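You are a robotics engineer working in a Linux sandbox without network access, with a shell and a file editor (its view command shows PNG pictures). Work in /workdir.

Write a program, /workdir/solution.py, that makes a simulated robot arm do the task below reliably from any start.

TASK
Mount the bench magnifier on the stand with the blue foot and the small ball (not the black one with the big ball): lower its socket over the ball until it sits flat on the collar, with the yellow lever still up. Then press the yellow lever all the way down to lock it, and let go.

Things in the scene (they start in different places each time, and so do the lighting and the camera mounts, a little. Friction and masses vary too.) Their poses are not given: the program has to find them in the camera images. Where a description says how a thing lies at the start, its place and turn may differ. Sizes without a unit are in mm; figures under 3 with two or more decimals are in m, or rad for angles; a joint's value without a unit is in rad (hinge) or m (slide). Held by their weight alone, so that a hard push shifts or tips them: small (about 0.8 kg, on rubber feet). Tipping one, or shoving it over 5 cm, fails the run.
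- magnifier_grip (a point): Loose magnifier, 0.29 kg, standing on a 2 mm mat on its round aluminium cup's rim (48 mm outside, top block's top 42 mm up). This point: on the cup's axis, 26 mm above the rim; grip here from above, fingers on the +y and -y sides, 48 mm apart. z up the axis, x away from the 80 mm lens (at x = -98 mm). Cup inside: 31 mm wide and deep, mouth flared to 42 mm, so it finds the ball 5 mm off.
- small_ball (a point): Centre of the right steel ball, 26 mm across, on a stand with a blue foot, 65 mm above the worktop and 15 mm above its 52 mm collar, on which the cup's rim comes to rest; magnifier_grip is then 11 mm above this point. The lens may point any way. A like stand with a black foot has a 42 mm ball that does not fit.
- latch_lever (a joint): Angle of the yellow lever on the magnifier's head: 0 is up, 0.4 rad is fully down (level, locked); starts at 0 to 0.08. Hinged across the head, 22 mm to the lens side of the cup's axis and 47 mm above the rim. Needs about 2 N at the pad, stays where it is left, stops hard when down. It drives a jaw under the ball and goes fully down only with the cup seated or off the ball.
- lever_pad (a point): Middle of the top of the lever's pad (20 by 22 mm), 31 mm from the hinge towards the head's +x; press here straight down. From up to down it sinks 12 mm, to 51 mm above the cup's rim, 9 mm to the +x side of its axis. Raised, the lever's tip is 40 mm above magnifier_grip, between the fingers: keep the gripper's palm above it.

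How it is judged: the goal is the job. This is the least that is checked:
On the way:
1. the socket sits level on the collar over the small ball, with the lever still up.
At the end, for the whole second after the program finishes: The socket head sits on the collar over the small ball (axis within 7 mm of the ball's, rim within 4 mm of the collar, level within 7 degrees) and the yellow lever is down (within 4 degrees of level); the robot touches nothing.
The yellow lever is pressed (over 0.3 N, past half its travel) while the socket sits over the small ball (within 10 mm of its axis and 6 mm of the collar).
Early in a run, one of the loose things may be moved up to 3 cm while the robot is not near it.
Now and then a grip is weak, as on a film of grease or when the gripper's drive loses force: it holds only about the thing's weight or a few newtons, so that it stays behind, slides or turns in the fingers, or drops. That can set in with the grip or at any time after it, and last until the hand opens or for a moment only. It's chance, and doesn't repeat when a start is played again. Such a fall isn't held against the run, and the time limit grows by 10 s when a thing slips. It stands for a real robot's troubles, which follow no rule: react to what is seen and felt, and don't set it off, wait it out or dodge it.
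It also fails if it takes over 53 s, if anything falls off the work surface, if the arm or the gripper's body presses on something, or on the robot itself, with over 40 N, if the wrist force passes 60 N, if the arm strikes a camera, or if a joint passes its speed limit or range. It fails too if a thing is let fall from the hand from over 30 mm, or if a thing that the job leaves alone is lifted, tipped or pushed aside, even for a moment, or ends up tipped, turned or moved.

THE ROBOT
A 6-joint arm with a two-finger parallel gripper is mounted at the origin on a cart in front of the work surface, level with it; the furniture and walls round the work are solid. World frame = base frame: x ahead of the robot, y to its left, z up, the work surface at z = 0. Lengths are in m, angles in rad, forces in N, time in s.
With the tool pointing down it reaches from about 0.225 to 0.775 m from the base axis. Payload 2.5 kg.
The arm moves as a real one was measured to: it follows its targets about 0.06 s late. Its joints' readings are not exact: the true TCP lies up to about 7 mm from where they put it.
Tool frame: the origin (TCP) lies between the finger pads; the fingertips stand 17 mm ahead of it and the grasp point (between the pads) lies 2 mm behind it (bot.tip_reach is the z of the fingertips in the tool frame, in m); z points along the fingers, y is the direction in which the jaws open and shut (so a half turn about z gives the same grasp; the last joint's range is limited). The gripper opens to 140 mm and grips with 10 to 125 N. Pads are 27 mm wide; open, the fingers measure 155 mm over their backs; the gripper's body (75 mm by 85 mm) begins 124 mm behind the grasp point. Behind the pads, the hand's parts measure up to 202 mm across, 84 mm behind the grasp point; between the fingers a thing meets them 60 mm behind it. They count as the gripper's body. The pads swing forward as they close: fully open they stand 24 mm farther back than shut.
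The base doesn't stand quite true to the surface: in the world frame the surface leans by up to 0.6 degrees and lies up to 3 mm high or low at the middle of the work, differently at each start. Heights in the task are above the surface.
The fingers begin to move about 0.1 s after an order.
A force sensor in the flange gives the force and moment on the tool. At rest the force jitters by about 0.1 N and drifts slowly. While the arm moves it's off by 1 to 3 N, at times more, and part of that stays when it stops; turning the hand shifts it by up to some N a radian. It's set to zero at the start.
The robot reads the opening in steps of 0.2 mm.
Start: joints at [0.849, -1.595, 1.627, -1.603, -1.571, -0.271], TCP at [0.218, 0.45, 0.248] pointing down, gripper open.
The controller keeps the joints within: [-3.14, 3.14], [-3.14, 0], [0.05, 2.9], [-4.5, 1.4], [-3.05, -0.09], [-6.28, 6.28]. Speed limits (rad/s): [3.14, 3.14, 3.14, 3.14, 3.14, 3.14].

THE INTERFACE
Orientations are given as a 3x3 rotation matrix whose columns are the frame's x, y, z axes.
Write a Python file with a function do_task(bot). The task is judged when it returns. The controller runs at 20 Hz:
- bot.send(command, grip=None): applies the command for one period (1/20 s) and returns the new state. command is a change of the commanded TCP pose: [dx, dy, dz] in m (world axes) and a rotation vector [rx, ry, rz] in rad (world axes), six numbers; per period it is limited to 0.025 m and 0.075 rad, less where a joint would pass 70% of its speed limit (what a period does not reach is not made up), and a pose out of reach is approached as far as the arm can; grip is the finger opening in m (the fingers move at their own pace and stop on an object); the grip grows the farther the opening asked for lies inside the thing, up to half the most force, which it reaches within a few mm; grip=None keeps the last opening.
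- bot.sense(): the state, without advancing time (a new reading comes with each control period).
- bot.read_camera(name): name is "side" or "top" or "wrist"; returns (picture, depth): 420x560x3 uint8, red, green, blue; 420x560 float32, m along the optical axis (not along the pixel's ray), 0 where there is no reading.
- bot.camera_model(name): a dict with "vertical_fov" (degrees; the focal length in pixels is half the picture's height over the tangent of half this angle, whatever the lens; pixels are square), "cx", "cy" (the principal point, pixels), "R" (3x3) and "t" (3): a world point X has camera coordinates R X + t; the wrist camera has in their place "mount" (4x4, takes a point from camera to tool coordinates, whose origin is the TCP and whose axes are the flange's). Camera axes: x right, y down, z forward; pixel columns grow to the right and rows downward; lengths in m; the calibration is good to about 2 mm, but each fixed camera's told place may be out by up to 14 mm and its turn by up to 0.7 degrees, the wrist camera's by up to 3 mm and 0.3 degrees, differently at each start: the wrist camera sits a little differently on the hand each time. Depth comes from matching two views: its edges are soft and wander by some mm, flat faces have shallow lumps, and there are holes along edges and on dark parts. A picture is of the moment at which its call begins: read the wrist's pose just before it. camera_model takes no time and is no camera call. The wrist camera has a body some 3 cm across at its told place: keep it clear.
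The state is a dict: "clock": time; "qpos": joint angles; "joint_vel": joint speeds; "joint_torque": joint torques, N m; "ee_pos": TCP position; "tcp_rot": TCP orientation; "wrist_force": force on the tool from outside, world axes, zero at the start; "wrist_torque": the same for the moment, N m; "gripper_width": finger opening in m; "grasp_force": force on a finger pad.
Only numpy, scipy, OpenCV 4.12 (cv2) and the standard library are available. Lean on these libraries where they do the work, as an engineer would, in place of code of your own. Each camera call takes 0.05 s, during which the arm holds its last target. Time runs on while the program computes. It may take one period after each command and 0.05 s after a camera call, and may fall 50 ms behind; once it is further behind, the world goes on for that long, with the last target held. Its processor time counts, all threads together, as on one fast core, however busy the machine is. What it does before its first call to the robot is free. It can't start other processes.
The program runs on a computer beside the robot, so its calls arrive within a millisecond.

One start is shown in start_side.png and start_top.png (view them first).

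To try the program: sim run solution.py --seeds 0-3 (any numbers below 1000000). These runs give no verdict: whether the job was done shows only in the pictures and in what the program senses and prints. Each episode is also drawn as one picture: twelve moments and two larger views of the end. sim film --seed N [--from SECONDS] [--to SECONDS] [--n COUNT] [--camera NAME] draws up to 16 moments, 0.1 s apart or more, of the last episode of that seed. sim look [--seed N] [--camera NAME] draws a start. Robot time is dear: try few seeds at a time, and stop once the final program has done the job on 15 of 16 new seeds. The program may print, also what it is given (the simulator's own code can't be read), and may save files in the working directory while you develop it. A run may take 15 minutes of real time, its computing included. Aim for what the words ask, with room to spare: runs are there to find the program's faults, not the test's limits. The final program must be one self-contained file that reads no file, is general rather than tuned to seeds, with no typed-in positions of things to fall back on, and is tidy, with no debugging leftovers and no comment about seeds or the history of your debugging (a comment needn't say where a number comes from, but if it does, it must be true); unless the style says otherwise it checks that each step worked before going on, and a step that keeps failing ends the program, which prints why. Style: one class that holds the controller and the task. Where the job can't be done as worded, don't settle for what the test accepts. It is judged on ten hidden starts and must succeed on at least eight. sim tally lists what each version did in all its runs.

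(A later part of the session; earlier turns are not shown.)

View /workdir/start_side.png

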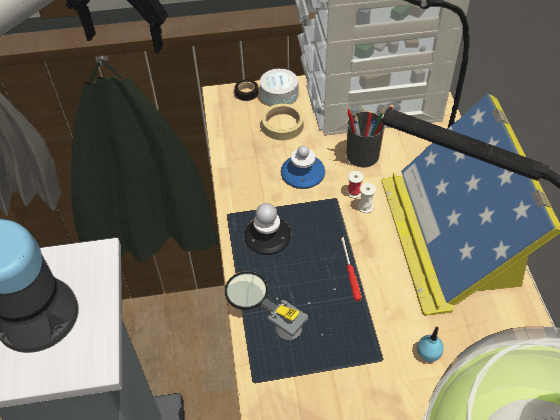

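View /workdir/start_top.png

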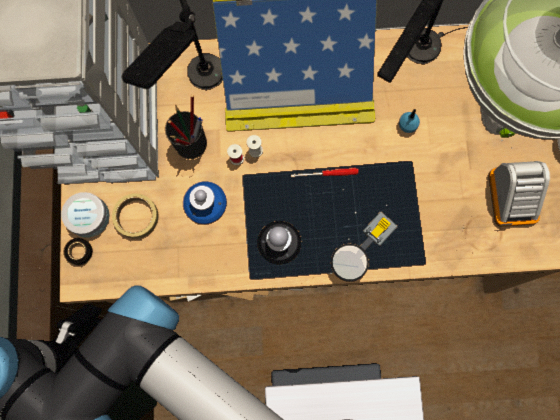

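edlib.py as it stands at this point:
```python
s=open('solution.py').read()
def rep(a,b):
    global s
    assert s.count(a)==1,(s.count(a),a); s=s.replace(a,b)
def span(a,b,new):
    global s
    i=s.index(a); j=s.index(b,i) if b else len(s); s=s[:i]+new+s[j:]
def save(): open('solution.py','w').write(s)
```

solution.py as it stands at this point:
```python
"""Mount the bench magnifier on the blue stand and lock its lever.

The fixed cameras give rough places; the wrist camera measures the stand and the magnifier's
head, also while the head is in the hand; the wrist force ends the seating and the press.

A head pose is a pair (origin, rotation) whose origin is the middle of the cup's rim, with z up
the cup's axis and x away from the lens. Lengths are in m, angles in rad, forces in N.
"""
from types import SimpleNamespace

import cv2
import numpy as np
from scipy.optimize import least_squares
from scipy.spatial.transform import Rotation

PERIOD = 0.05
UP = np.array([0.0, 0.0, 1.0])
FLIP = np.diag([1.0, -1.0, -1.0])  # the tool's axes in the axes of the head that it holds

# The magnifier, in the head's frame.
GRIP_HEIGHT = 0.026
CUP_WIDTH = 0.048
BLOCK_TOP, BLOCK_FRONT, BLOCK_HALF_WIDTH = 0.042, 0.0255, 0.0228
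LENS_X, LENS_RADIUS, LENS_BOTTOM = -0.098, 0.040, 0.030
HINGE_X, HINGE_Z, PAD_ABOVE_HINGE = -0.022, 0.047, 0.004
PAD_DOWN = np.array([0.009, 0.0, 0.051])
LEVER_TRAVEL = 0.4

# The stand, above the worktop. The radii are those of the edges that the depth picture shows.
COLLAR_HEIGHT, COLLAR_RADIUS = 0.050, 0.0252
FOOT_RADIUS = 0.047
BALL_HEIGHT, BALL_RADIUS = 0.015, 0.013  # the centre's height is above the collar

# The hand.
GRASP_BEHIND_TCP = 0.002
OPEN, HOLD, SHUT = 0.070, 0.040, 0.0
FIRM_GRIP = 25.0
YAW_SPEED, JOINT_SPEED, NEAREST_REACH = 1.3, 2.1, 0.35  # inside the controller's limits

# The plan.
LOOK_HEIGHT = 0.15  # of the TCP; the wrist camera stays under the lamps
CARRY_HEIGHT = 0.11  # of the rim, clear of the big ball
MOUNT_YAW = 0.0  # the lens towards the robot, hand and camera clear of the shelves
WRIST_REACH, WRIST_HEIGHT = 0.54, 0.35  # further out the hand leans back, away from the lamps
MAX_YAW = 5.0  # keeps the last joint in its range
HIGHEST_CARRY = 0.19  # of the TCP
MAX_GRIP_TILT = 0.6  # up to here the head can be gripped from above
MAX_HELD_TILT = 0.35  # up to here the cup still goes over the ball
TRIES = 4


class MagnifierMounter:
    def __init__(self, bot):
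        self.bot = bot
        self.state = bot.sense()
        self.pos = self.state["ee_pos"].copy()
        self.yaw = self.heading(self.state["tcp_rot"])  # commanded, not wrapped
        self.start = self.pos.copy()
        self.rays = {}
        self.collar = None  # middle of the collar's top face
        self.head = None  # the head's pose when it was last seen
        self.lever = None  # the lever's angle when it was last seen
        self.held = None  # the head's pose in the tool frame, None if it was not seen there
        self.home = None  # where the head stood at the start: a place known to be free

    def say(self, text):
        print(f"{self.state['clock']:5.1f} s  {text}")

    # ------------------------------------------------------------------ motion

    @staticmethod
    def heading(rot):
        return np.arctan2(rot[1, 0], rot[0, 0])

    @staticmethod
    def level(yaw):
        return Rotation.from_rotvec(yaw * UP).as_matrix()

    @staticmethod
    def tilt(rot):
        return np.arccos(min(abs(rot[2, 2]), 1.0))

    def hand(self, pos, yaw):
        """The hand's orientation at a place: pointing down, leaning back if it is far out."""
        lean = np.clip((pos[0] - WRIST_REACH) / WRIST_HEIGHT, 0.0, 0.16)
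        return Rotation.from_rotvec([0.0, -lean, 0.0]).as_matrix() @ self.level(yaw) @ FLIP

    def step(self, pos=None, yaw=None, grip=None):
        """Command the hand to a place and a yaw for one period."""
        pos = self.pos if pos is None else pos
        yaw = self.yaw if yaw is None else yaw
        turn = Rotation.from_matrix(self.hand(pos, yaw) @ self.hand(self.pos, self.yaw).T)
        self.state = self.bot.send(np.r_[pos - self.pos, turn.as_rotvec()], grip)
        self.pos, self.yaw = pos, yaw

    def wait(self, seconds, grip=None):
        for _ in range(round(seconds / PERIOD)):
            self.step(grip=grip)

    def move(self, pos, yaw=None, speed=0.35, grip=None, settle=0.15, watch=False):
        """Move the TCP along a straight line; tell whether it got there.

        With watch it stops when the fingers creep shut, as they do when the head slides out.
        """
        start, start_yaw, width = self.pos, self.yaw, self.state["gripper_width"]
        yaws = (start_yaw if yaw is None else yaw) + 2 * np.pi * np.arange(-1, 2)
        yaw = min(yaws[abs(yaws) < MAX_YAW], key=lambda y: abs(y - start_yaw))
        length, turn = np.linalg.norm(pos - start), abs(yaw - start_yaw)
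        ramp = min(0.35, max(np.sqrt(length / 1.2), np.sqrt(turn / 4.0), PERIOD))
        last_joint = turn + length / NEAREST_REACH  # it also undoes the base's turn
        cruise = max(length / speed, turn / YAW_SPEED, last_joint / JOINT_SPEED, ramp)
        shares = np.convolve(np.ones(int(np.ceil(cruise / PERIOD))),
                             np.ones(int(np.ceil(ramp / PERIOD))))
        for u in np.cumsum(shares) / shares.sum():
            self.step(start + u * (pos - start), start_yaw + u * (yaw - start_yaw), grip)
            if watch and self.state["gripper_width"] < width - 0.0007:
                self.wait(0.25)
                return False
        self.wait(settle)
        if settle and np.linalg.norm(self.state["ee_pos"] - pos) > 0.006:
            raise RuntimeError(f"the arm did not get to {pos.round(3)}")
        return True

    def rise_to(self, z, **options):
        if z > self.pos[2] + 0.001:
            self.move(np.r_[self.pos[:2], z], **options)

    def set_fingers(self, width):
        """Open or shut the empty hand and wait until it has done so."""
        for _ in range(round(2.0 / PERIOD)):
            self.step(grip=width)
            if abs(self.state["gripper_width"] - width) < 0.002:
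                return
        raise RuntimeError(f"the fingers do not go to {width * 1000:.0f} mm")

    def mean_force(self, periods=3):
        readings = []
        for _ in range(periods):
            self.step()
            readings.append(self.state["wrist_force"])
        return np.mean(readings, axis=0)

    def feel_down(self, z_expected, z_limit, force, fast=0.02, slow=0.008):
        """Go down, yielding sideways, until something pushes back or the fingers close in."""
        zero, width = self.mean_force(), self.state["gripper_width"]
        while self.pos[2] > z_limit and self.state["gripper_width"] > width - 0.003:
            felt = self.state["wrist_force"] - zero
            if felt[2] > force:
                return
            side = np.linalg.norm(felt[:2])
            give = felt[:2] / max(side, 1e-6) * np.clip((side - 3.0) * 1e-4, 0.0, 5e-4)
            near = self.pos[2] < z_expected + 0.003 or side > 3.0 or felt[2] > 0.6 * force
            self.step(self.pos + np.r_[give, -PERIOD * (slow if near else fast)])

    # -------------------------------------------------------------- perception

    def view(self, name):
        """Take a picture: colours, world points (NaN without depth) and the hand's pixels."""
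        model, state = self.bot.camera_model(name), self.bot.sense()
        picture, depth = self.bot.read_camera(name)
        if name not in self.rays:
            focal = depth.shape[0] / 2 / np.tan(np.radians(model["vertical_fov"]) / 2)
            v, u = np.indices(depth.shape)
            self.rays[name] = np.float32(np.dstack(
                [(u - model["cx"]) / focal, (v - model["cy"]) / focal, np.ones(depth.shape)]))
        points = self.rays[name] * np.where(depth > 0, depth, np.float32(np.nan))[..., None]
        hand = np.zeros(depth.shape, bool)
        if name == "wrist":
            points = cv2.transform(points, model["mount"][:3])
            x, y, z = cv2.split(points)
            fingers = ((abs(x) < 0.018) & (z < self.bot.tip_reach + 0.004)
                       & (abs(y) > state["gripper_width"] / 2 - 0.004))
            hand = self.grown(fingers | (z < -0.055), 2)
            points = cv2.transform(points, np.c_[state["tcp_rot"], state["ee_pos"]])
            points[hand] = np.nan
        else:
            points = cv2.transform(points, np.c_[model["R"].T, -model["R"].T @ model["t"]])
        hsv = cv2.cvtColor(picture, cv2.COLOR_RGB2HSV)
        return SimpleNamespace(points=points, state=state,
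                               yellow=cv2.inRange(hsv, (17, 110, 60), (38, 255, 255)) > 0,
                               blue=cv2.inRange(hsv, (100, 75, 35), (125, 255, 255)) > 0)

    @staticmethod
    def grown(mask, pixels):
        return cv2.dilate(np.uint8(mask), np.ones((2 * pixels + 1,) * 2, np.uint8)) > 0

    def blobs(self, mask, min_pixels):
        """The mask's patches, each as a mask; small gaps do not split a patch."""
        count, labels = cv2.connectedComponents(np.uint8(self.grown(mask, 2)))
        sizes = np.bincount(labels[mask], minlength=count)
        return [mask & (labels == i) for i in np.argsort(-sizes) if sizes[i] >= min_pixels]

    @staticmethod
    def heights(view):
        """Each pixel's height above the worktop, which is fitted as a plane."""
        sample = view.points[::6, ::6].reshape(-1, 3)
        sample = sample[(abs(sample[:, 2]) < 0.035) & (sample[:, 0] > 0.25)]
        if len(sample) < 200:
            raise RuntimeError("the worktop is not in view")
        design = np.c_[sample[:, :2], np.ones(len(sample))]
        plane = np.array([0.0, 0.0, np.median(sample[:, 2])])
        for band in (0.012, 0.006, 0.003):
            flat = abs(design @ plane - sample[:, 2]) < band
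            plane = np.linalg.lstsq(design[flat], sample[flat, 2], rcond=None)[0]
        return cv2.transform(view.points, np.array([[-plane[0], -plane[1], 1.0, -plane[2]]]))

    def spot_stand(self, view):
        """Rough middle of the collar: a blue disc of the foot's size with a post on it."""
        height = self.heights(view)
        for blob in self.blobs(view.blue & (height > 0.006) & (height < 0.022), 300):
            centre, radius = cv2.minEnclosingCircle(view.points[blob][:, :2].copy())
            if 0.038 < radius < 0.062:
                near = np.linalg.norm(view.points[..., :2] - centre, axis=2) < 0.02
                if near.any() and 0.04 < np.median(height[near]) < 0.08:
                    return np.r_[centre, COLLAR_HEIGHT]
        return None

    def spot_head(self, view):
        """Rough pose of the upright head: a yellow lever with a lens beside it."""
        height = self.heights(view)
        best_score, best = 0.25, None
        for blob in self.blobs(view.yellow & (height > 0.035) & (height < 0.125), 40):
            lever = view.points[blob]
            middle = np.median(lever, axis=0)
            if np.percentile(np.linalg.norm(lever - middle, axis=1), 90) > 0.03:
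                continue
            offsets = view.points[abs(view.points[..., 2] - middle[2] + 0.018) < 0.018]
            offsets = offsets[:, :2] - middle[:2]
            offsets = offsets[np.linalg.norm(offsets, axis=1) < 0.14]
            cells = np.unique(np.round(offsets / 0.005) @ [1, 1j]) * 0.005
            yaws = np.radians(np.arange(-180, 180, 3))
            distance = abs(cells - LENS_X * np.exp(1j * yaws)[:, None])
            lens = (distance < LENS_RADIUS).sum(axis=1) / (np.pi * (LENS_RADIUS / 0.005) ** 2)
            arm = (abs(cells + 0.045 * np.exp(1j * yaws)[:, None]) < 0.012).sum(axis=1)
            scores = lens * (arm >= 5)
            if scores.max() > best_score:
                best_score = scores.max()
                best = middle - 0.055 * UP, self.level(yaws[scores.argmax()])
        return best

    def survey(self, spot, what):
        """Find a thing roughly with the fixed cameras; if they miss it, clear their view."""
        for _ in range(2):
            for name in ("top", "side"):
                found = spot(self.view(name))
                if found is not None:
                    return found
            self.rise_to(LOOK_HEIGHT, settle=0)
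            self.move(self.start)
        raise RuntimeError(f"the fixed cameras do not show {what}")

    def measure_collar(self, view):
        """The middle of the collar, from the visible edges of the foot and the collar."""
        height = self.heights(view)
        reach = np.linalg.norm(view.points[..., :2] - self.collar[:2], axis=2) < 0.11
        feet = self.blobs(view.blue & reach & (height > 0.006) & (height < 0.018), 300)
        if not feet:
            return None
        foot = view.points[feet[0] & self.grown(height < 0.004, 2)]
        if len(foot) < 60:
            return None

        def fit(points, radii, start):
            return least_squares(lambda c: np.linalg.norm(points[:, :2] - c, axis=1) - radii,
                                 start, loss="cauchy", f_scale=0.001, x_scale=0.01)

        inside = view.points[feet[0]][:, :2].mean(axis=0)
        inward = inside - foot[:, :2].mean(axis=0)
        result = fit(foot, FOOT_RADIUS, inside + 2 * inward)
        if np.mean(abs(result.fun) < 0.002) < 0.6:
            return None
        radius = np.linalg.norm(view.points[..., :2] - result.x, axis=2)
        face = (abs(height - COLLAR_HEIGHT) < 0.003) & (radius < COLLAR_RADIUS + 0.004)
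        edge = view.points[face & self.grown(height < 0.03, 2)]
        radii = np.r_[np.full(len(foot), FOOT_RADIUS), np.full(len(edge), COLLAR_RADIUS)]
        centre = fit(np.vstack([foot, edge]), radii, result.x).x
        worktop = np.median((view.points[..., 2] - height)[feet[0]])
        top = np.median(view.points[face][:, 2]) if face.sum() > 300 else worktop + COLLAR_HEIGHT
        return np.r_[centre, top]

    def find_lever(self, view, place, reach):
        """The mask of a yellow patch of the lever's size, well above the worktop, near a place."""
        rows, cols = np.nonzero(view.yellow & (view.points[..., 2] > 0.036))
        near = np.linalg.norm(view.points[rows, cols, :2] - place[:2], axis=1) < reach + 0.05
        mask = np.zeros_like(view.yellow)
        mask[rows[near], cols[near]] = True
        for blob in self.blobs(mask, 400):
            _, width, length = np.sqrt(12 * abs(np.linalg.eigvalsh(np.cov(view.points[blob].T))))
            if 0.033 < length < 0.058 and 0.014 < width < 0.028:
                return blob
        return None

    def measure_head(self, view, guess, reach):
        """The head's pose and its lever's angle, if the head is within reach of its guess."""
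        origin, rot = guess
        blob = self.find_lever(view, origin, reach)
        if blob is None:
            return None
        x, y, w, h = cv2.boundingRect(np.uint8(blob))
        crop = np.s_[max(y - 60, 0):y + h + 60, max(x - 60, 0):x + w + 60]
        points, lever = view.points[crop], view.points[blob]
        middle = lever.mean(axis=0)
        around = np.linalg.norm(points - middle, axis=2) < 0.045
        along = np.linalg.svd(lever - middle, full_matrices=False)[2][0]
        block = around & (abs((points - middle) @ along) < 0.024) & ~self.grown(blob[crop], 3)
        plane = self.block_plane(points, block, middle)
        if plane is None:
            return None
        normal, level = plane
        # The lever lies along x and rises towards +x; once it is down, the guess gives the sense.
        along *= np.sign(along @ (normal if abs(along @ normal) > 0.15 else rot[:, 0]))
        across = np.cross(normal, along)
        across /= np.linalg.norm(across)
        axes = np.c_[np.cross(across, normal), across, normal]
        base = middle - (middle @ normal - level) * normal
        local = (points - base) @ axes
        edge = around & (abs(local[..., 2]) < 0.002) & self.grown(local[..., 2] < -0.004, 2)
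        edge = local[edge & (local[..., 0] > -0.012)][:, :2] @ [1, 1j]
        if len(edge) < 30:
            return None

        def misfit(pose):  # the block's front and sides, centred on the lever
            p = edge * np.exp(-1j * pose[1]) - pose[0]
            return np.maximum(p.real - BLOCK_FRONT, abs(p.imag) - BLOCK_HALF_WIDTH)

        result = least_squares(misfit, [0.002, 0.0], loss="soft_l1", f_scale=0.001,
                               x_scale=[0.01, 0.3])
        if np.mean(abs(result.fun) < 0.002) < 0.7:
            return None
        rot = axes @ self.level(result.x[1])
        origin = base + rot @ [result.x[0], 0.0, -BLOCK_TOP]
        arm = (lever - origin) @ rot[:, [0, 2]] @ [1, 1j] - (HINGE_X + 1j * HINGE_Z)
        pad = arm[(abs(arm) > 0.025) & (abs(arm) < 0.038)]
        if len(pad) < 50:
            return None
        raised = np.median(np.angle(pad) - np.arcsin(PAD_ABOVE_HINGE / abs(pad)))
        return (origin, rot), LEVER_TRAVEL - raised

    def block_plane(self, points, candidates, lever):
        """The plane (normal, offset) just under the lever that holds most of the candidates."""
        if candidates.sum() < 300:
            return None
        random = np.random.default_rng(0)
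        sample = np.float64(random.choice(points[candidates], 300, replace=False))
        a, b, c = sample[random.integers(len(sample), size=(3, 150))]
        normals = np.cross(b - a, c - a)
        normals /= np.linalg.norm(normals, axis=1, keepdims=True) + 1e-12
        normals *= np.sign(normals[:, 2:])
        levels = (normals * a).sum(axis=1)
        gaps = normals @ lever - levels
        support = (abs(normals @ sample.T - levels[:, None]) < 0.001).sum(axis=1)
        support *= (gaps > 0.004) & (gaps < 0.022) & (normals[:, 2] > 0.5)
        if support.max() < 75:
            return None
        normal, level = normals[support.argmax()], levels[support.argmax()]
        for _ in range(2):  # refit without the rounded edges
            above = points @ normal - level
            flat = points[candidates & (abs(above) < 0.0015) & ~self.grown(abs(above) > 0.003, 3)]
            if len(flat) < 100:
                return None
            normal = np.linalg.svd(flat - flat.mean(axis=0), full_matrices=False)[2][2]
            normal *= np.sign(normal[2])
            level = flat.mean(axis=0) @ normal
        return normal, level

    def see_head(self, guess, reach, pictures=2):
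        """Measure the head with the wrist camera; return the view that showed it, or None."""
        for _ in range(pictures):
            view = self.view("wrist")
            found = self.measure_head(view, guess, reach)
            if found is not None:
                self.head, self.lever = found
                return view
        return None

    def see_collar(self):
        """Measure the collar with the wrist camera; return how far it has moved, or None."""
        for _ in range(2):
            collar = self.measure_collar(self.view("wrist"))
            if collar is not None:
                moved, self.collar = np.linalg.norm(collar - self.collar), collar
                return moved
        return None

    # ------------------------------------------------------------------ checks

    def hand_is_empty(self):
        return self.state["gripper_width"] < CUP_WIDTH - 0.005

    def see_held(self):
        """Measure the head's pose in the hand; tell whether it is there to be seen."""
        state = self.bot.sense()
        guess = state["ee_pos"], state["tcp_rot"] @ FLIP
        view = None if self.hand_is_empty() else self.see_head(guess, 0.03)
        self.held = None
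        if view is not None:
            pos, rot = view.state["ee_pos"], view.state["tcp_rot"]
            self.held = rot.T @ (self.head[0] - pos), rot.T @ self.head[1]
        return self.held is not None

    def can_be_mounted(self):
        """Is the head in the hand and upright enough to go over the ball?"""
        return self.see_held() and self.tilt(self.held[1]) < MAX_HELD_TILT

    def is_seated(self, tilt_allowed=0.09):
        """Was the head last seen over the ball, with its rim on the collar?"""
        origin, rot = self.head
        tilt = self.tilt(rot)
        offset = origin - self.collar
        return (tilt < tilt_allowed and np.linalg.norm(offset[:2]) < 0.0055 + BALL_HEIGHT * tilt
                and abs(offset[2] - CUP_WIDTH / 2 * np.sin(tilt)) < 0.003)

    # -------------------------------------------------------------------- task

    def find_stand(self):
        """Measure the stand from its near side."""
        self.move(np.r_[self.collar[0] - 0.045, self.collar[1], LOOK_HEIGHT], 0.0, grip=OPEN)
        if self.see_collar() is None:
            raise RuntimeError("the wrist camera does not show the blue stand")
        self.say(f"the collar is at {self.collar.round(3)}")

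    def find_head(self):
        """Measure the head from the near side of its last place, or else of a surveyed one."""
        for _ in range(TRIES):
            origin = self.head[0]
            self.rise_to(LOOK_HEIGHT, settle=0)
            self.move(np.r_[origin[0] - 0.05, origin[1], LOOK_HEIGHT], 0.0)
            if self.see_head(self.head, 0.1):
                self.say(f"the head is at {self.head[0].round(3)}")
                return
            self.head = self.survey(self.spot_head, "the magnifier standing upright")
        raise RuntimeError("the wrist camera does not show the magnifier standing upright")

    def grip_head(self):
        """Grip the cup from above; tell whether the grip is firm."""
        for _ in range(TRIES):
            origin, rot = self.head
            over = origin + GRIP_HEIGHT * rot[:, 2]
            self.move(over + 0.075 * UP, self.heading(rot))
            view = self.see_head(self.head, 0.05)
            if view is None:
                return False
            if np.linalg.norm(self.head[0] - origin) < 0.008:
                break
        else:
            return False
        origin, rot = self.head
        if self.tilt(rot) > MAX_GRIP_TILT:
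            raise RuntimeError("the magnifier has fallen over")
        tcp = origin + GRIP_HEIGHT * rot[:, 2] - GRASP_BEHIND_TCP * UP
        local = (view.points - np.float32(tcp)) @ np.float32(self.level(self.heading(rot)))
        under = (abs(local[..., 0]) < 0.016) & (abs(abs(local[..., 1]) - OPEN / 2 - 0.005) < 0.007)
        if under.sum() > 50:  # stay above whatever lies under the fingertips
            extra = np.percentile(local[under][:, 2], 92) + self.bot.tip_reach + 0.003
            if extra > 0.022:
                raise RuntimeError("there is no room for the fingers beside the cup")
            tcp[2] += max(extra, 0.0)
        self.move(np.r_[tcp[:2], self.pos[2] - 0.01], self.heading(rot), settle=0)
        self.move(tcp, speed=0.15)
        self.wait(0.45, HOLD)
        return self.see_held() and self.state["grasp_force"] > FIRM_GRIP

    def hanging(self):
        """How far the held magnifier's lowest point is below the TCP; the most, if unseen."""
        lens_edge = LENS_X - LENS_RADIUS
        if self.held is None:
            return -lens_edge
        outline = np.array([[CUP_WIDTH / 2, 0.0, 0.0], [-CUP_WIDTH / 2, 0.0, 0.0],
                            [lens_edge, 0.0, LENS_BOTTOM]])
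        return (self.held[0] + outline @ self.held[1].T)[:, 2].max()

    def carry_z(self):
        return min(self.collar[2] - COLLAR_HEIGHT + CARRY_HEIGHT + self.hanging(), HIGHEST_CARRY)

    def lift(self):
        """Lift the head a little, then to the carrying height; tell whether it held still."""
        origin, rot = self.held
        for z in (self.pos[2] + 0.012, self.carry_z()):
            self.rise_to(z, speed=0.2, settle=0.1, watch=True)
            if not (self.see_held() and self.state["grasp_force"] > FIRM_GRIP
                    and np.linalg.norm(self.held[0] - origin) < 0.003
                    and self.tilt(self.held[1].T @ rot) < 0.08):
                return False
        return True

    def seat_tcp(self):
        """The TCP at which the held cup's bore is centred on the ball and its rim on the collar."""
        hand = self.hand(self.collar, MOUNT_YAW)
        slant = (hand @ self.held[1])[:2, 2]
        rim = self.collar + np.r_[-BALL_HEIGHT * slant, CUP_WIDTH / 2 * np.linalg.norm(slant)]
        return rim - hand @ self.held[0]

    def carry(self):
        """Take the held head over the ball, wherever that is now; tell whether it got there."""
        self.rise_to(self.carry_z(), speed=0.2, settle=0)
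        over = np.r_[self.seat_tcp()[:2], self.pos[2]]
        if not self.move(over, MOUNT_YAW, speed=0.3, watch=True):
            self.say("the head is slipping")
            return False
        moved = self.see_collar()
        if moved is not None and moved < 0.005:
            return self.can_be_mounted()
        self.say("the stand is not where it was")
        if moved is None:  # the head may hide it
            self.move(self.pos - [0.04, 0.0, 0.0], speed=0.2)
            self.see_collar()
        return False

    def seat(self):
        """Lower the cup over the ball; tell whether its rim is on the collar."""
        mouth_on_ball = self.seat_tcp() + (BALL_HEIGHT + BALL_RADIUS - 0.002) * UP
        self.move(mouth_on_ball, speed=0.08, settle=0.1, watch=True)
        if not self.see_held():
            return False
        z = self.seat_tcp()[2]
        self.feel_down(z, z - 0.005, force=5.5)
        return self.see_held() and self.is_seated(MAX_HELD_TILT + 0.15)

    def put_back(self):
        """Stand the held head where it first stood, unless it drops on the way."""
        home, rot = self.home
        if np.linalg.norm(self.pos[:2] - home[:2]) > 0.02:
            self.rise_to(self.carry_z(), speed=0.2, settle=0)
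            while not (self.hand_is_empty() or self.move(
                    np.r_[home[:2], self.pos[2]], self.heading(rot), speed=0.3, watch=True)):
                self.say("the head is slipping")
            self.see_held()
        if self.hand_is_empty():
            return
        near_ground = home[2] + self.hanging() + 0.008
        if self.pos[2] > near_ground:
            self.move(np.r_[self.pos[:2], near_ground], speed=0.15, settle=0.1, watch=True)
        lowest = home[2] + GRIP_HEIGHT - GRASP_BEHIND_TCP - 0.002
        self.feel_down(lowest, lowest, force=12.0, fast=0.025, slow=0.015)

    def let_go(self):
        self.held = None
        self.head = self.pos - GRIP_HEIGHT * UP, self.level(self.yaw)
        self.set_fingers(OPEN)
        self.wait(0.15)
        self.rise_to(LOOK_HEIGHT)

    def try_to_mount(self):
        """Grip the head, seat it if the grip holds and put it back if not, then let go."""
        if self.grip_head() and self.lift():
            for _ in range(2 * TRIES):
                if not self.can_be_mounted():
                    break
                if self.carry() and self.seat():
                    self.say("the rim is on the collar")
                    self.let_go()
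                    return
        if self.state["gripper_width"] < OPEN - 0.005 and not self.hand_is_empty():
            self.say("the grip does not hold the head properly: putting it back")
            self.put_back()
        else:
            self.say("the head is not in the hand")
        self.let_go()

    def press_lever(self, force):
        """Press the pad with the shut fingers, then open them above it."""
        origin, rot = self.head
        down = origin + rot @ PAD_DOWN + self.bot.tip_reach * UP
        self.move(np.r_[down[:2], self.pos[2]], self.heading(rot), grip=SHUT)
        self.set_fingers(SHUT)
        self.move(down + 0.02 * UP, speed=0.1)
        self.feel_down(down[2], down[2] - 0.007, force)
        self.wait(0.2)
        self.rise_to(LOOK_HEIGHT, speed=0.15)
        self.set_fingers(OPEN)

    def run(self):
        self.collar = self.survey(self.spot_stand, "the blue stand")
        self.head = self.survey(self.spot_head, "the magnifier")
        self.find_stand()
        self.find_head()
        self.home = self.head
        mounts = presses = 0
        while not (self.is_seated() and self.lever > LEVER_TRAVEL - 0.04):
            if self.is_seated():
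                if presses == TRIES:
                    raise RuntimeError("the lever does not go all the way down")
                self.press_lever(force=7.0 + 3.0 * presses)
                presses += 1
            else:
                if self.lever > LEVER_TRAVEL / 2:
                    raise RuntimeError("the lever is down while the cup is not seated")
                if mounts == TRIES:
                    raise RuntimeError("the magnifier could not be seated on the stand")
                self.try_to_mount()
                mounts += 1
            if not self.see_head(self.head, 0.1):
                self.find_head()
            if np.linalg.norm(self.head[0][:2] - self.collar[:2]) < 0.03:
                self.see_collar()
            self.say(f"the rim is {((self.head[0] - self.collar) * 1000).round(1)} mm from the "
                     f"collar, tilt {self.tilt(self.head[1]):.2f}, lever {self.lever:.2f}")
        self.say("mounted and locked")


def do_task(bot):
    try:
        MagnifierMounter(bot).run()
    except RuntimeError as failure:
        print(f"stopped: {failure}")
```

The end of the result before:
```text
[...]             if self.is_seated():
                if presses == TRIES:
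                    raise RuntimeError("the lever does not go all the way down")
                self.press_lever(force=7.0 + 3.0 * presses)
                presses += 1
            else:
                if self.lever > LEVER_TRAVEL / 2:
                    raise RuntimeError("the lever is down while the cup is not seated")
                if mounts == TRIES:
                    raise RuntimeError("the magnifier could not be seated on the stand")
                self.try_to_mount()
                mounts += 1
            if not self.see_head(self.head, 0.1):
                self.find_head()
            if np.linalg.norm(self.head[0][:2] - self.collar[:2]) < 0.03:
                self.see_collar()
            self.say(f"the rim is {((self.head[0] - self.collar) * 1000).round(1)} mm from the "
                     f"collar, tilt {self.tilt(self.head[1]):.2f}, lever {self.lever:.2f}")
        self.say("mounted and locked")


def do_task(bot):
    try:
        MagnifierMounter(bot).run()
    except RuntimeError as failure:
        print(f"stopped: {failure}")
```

```bash
cd /workdir; python3 - <<'E'
from edlib import *
rep('''"""Take a picture: colours, world points (NaN without depth) and the hand's pixels."""''','''"""Take a picture: colour masks and world points (NaN without depth or on the hand)."""''')
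rep("        hand = np.zeros(depth.shape, bool)\n","")
rep('< CUP_WIDTH - 0.005','< HOLD + 0.0015')
rep("def see_head(self, guess, reach, pictures=2):","def see_head(self, guess, reach):")
rep("for _ in range(pictures):","for _ in range(2):")
rep('''    def let_go(self):
''','''    def let_go(self):
        """Open the hand and rise; the head is expected below it."""
''')
rep('''    def carry_z(self):
''','''    def carry_z(self):
        """The TCP's height at which all of the held magnifier clears the stands."""
''')
rep("  # the head's pose when it was last seen","  # the head's pose as last seen or expected")
save()
E
sim run solution.py --seeds 100-107
```

```text
seed 100: ran (19.0 s)
  peaks (forces smoothed over 0.04 s; joint_speed as a share of its limit): {'wrist_N': 9.3, 'joint_speed': 0.51}
  printed:
      1.6 s  the collar is at [0.507 0.297 0.055]
      2.9 s  the head is at [0.465 0.015 0.006]
     13.1 s  the rim is on the collar
     14.1 s  the rim is [-0.5 -0.7 -0.1] mm from the collar, tilt 0.00, lever 0.03
     17.6 s  the rim is [-1.4 -0.1  0.1] mm from the collar, tilt 0.01, lever 0.40
     17.6 s  mounted and locked
seed 101: ran (17.18 s, 0.08 s of it while the program computed)
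  peaks (forces smoothed over 0.04 s; joint_speed as a share of its limit): {'wrist_N': 9.01, 'joint_speed': 0.25}
  printed:
      1.6 s  the collar is at [0.523 0.271 0.053]
      3.3 s  the head is at [ 0.456 -0.154  0.006]
     11.1 s  the rim is on the collar
     12.2 s  the rim is [-0.2  0.1 -0.4] mm from the collar, tilt 0.01, lever -0.01
     15.8 s  the rim is [-2.  -0.  -0.3] mm from the collar, tilt 0.02, lever 0.40
     15.8 s  mounted and locked
seed 102: ran (16.67 s, 0.07 s of it while the program computed)
  peaks (forces smoothed over 0.04 s; joint_speed as a share of its limit): {'wrist_N': 11.69, 'joint_speed': 0.39}
  printed:
      1.6 s  the collar is at [0.452 0.256 0.051]
      3.1 s  the head is at [ 0.466 -0.101  0.001]
     11.1 s  the rim is on the collar
     12.1 s  the rim is [-0.4  0.1 -0.6] mm from the collar, tilt 0.01, lever 0.01
     15.3 s  the rim is [-1.8  0.  -0.1] mm from the collar, tilt 0.01, lever 0.40
     15.3 s  mounted and locked
seed 103: ran (19.06 s, 0.06 s of it while the program computed)
  peaks (forces smoothed over 0.04 s; joint_speed as a share of its limit): {'wrist_N': 9.99, 'joint_speed': 0.4}
  printed:
      1.6 s  the collar is at [0.481 0.284 0.054]
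      3.3 s  the head is at [ 0.489 -0.142  0.005]
      9.9 s  the stand is not where it was
     13.1 s  the rim is on the collar
     14.1 s  the rim is [-0.4 -0.2 -0.6] mm from the collar, tilt 0.00, lever 0.07
     17.7 s  the rim is [-1.6 -0.1 -0.2] mm from the collar, tilt 0.01, lever 0.40
     17.7 s  mounted and locked
seed 104: ran (18.55 s)
  peaks (forces smoothed over 0.04 s; joint_speed as a share of its limit): {'wrist_N': 8.67, 'joint_speed': 0.57}
  printed:
      1.5 s  the collar is at [0.478 0.278 0.056]
      3.0 s  the head is at [ 0.429 -0.057  0.006]
      9.6 s  the stand is not where it was
     12.7 s  the rim is on the collar
     13.7 s  the rim is [-0.2 -0.2 -0.5] mm from the collar, tilt 0.00, lever 0.05
     17.1 s  the rim is [-1.5 -0.3  0.1] mm from the collar, tilt 0.00, lever 0.40
     17.1 s  mounted and locked
seed 105: ran (19.35 s)
  peaks (forces smoothed over 0.04 s; joint_speed as a share of its limit): {'wrist_N': 9.72, 'joint_speed': 0.4}
  printed:
      1.5 s  the collar is at [0.452 0.228 0.058]
      3.0 s  the head is at [ 0.425 -0.09   0.009]
     13.5 s  the rim is on the collar
     14.6 s  the rim is [-0.5 -0.2 -0.4] mm from the collar, tilt 0.00, lever 0.02
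     17.9 s  the rim is [-1.3  0.2  0.1] mm from the collar, tilt 0.00, lever 0.41
     17.9 s  mounted and locked
seed 106: ran (18.7 s)
  peaks (forces smoothed over 0.04 s; joint_speed as a share of its limit): {'wrist_N': 10.37, 'joint_speed': 0.51}
  printed:
      1.6 s  the collar is at [0.522 0.249 0.058]
      2.8 s  the head is at [0.423 0.03  0.007]
      9.6 s  the stand is not where it was
     12.6 s  the rim is on the collar
     13.7 s  the rim is [-0.5  0.5  0.2] mm from the collar, tilt 0.02, lever 0.01
     17.3 s  the rim is [-1.5  0.4 -0. ] mm from the collar, tilt 0.02, lever 0.40
     17.3 s  mounted and locked
seed 107: ran (17.91 s, 0.06 s of it while the program computed)
  peaks (forces smoothed over 0.04 s; joint_speed as a share of its limit): {'wrist_N': 11.71, 'joint_speed': 0.41}
  printed:
      1.5 s  the collar is at [0.436 0.326 0.053]
      3.5 s  the head is at [ 0.564 -0.175  0.006]
     12.2 s  the rim is on the collar
     13.2 s  the rim is [-0.4  1.7 -0. ] mm from the collar, tilt 0.01, lever 0.07
     16.5 s  the rim is [-0.9  1.2 -0. ] mm from the collar, tilt 0.00, lever 0.40
     16.5 s  mounted and locked
seed 100 drawn, picture: /workdir/pics/film_35_100.png
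seed 101 drawn, picture: /workdir/pics/film_35_101.png
seed 102 drawn, picture: /workdir/pics/film_35_102.png
seed 103 drawn, picture: /workdir/pics/film_35_103.png
seed 104 drawn, picture: /workdir/pics/film_35_104.png
seed 105 drawn, picture: /workdir/pics/film_35_105.png
seed 106 drawn, picture: /workdir/pics/film_35_106.png
seed 107 drawn, picture: /workdir/pics/film_35_107.png
8 run
```

```bash
cd /workdir; sim run solution.py --seeds 108-115; python3 - <<'E'
import cv2,glob,numpy as np
I=[]
for s in range(100,116):
    im=cv2.imread(glob.glob(f'pics/film_*_{s}.png')[0]); I.append(cv2.putText(cv2.resize(im[675:1125,0:600],(420,315)),str(s),(330,25),0,.8,(0,0,255),2))
cv2.imwrite('m.png',np.vstack([np.hstack(I[i:i+4]) for i in range(0,16,4)]))
E
```

View /workdir/m.png

```text
seed 108: ran (15.8 s)
  peaks (forces smoothed over 0.04 s; joint_speed as a share of its limit): {'wrist_N': 11.61, 'joint_speed': 0.25}
  printed:
      1.5 s  the collar is at [0.448 0.259 0.056]
      2.8 s  the head is at [ 0.483 -0.021  0.007]
     10.2 s  the rim is on the collar
     11.2 s  the rim is [-0.9  0.  -0.7] mm from the collar, tilt 0.01, lever 0.03
     14.4 s  the rim is [-1.9  0.  -0.3] mm from the collar, tilt 0.01, lever 0.40
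     14.4 s  mounted and locked
seed 109: ran (17.25 s)
  peaks (forces smoothed over 0.04 s; joint_speed as a share of its limit): {'wrist_N': 9.21, 'joint_speed': 0.34}
  printed:
      1.6 s  the collar is at [0.572 0.266 0.058]
      3.1 s  the head is at [ 0.481 -0.036  0.011]
      8.2 s  the stand is not where it was
     11.4 s  the rim is on the collar
     12.4 s  the rim is [ 2.7  0.2 -0.4] mm from the collar, tilt 0.01, lever 0.02
     15.8 s  the rim is [-1.2  0.4 -0.5] mm from the collar, tilt 0.01, lever 0.40
     15.8 s  mounted and locked
seed 110: ran (17.75 s)
  peaks (forces smoothed over 0.04 s; joint_speed as a share of its limit): {'wrist_N': 9.26, 'joint_speed': 0.45}
  printed:
      1.5 s  the collar is at [0.493 0.269 0.057]
      3.0 s  the head is at [ 0.429 -0.073  0.007]
      8.6 s  the stand is not where it was
     11.7 s  the rim is on the collar
     12.8 s  the rim is [-0.2 -0.4 -0.8] mm from the collar, tilt 0.02, lever 0.03
     16.4 s  the rim is [-2.1 -0.1 -0.2] mm from the collar, tilt 0.02, lever 0.40
     16.4 s  mounted and locked
seed 111: ran (17.8 s)
  peaks (forces smoothed over 0.04 s; joint_speed as a share of its limit): {'wrist_N': 12.52, 'joint_speed': 0.5}
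  printed:
      1.4 s  the collar is at [0.437 0.289 0.057]
      3.0 s  the head is at [ 0.478 -0.044  0.01 ]
      8.7 s  the stand is not where it was
     11.8 s  the rim is on the collar
     12.8 s  the rim is [-0.3  0.3 -0.6] mm from the collar, tilt 0.00, lever -0.00
     16.4 s  the rim is [-1.3  0.3 -0.3] mm from the collar, tilt 0.01, lever 0.41
     16.4 s  mounted and locked
seed 112: ran (18.3 s)
  peaks (forces smoothed over 0.04 s; joint_speed as a share of its limit): {'wrist_N': 10.65, 'joint_speed': 0.4}
  printed:
      1.4 s  the collar is at [0.475 0.297 0.053]
      3.2 s  the head is at [ 0.518 -0.141  0.007]
     12.2 s  the rim is on the collar
     13.2 s  the rim is [-0.1 -0.2 -0.8] mm from the collar, tilt 0.02, lever 0.02
     16.9 s  the rim is [-1.9 -0.1 -0.6] mm from the collar, tilt 0.01, lever 0.40
     16.9 s  mounted and locked
seed 113: ran (18.25 s)
  peaks (forces smoothed over 0.04 s; joint_speed as a share of its limit): {'wrist_N': 10.37, 'joint_speed': 0.43}
  printed:
      1.6 s  the collar is at [0.508 0.286 0.058]
      3.4 s  the head is at [ 0.419 -0.154  0.008]
      9.3 s  the stand is not where it was
     12.4 s  the rim is on the collar
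     13.4 s  the rim is [-0.9 -0.2  0. ] mm from the collar, tilt 0.00, lever 0.06
     16.9 s  the rim is [-1.7 -0.3 -0.1] mm from the collar, tilt 0.00, lever 0.40
     16.9 s  mounted and locked
seed 114: ran (17.95 s)
  peaks (forces smoothed over 0.04 s; joint_speed as a share of its limit): {'wrist_N': 8.92, 'joint_speed': 0.47}
  printed:
      1.4 s  the collar is at [0.443 0.286 0.05 ]
      3.1 s  the head is at [ 0.488 -0.111  0.004]
      9.1 s  the stand is not where it was
     12.1 s  the rim is on the collar
     13.2 s  the rim is [-0.2  0.5 -0.6] mm from the collar, tilt 0.01, lever 0.00
     16.6 s  the rim is [-2.1  0.1 -0.2] mm from the collar, tilt 0.01, lever 0.40
     16.6 s  mounted and locked
seed 115: ran (17.13 s, 0.08 s of it while the program computed)
  peaks (forces smoothed over 0.04 s; joint_speed as a share of its limit): {'wrist_N': 9.55, 'joint_speed': 0.29}
  printed:
      1.5 s  the collar is at [0.436 0.264 0.051]
      3.1 s  the head is at [ 0.453 -0.111  0.003]
      8.4 s  the stand is not where it was
     11.5 s  the rim is on the collar
     12.6 s  the rim is [-0.3  0.5 -0.7] mm from the collar, tilt 0.00, lever 0.00
     15.7 s  the rim is [-1.5  0.2 -0.2] mm from the collar, tilt 0.01, lever 0.41
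     15.7 s  mounted and locked
seed 108 drawn, picture: /workdir/pics/film_43_108.png
seed 109 drawn, picture: /workdir/pics/film_43_109.png
seed 110 drawn, picture: /workdir/pics/film_43_110.png
seed 111 drawn, picture: /workdir/pics/film_43_111.png
seed 112 drawn, picture: /workdir/pics/film_43_112.png
seed 113 drawn, picture: /workdir/pics/film_43_113.png
seed 114 drawn, picture: /workdir/pics/film_43_114.png
seed 115 drawn, picture: /workdir/pics/film_43_115.png
8 run
```

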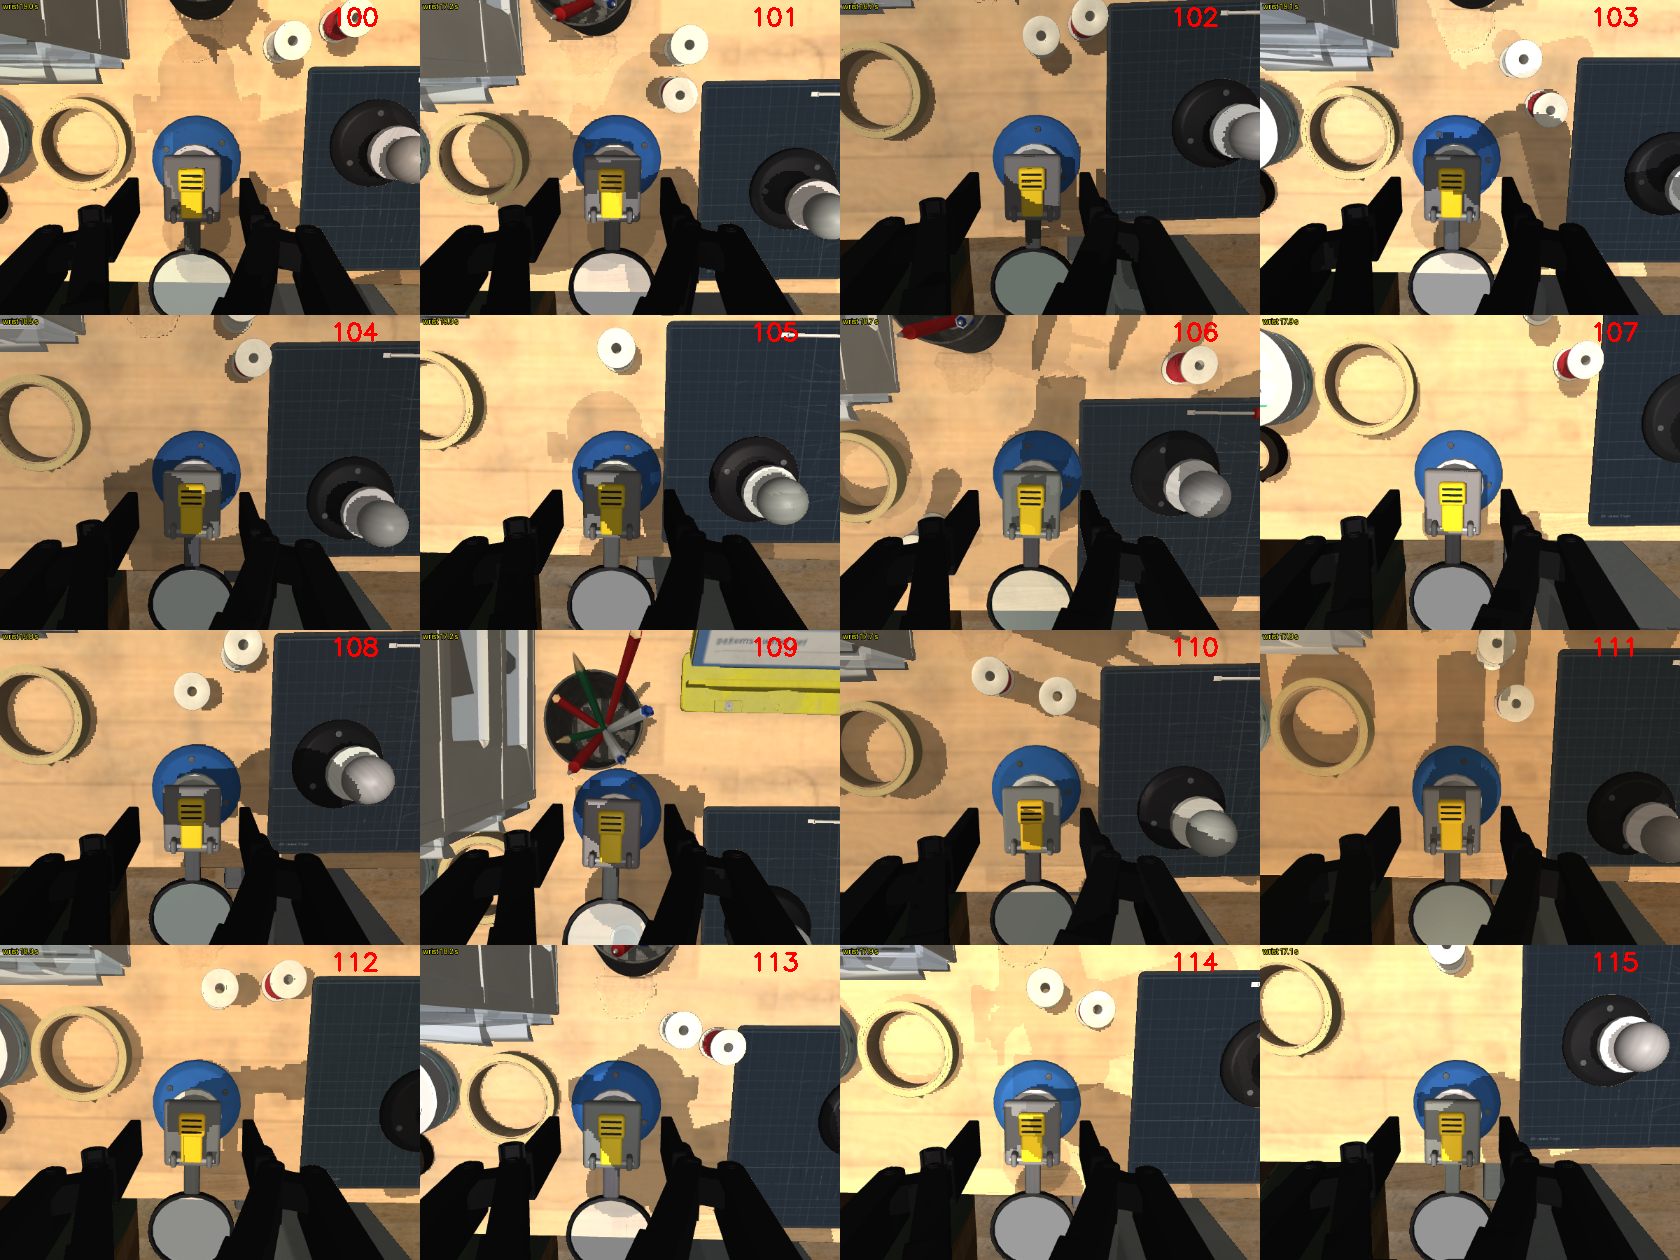

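View /workdir/pics/film_43_109.png

```bash
cd /workdir; sim tally; rm -rf d __pycache__ dev.py devd.py drop.py hook.py probe.py a.py ed.py edlib.py lg.py off.py u.py mode m.png m2.png; ls
```

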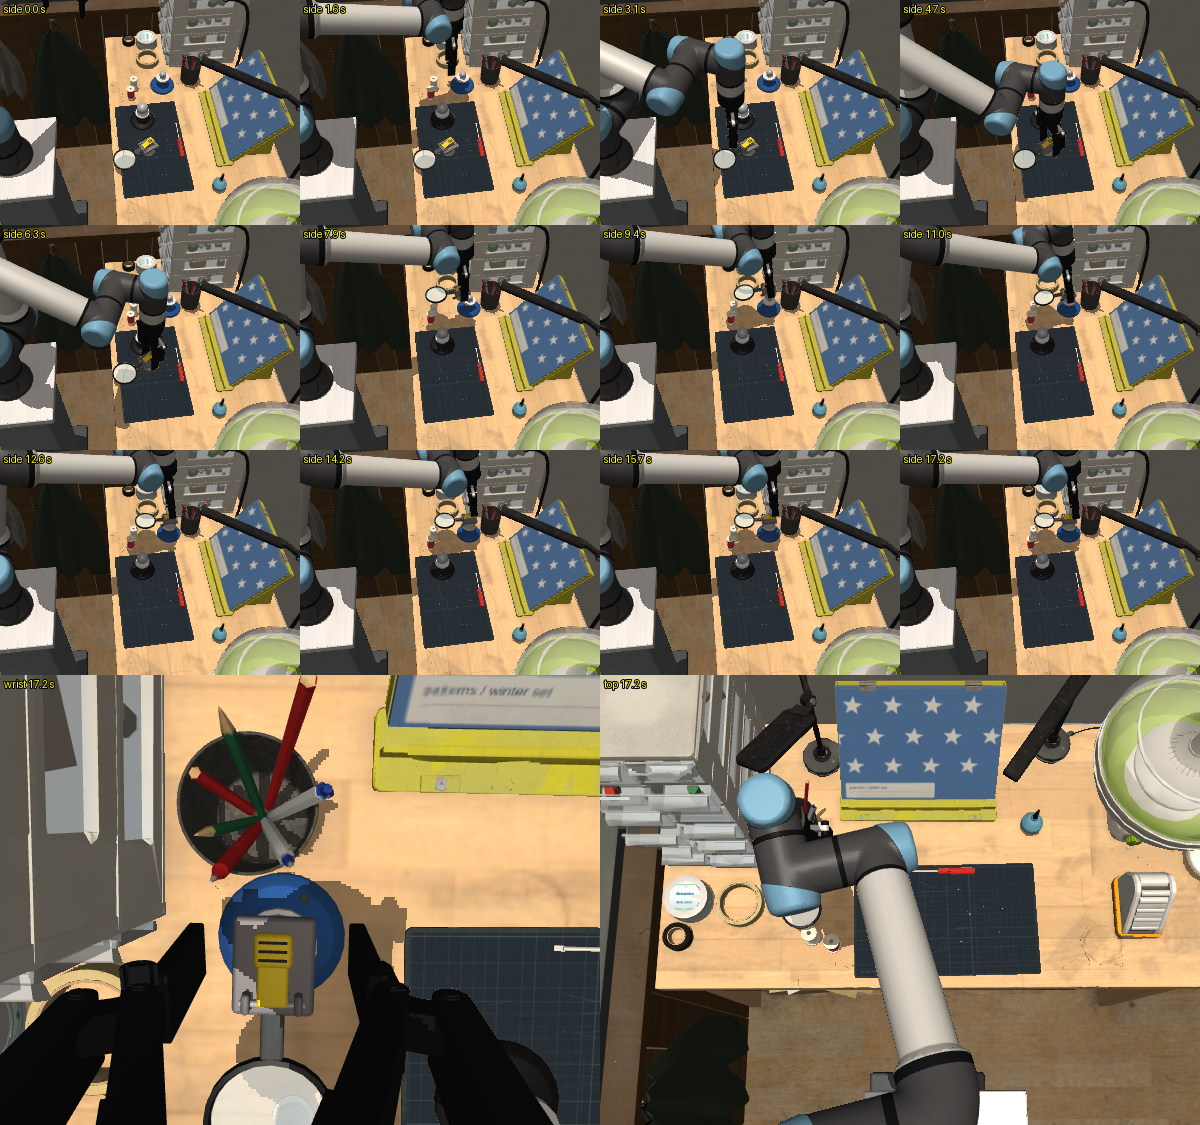

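```text
version 1, probe.py: 1 runs, on seeds 1; peak wrist force 0 N, highest fall 0 mm, largest shift of a thing to be left alone 0 mm
version 2, probe.py: 1 runs, on seeds 1; peak wrist force 1 N, highest fall 0 mm, largest shift of a thing to be left alone 0 mm
version 3, dev.py: 3 runs, on seeds 1-3; peak wrist force 11 N, highest fall 0 mm, largest shift of a thing to be left alone 0 mm
version 4, dev.py: 8 runs, on seeds 4-11; peak wrist force 15 N, highest fall 0 mm, largest shift of a thing to be left alone 0 mm
version 5, dev.py: 4 runs, on seeds 9,12-14; peak wrist force 11 N, highest fall 0 mm, largest shift of a thing to be left alone 0 mm
version 6, devd.py: 6 runs, on seeds 15-20; peak wrist force 12 N, highest fall 72 mm, largest shift of a thing to be left alone 0 mm
version 7, devd.py: 4 runs, on seeds 21-24; peak wrist force 13 N, highest fall 54 mm, largest shift of a thing to be left alone 0 mm
version 8, solution.py as it stands: 16 runs, on seeds 100-115; peak wrist force 12 N, highest fall 0 mm, largest shift of a thing to be left alone 0 mm
pics
solution.py
start_side.png
start_top.png
```

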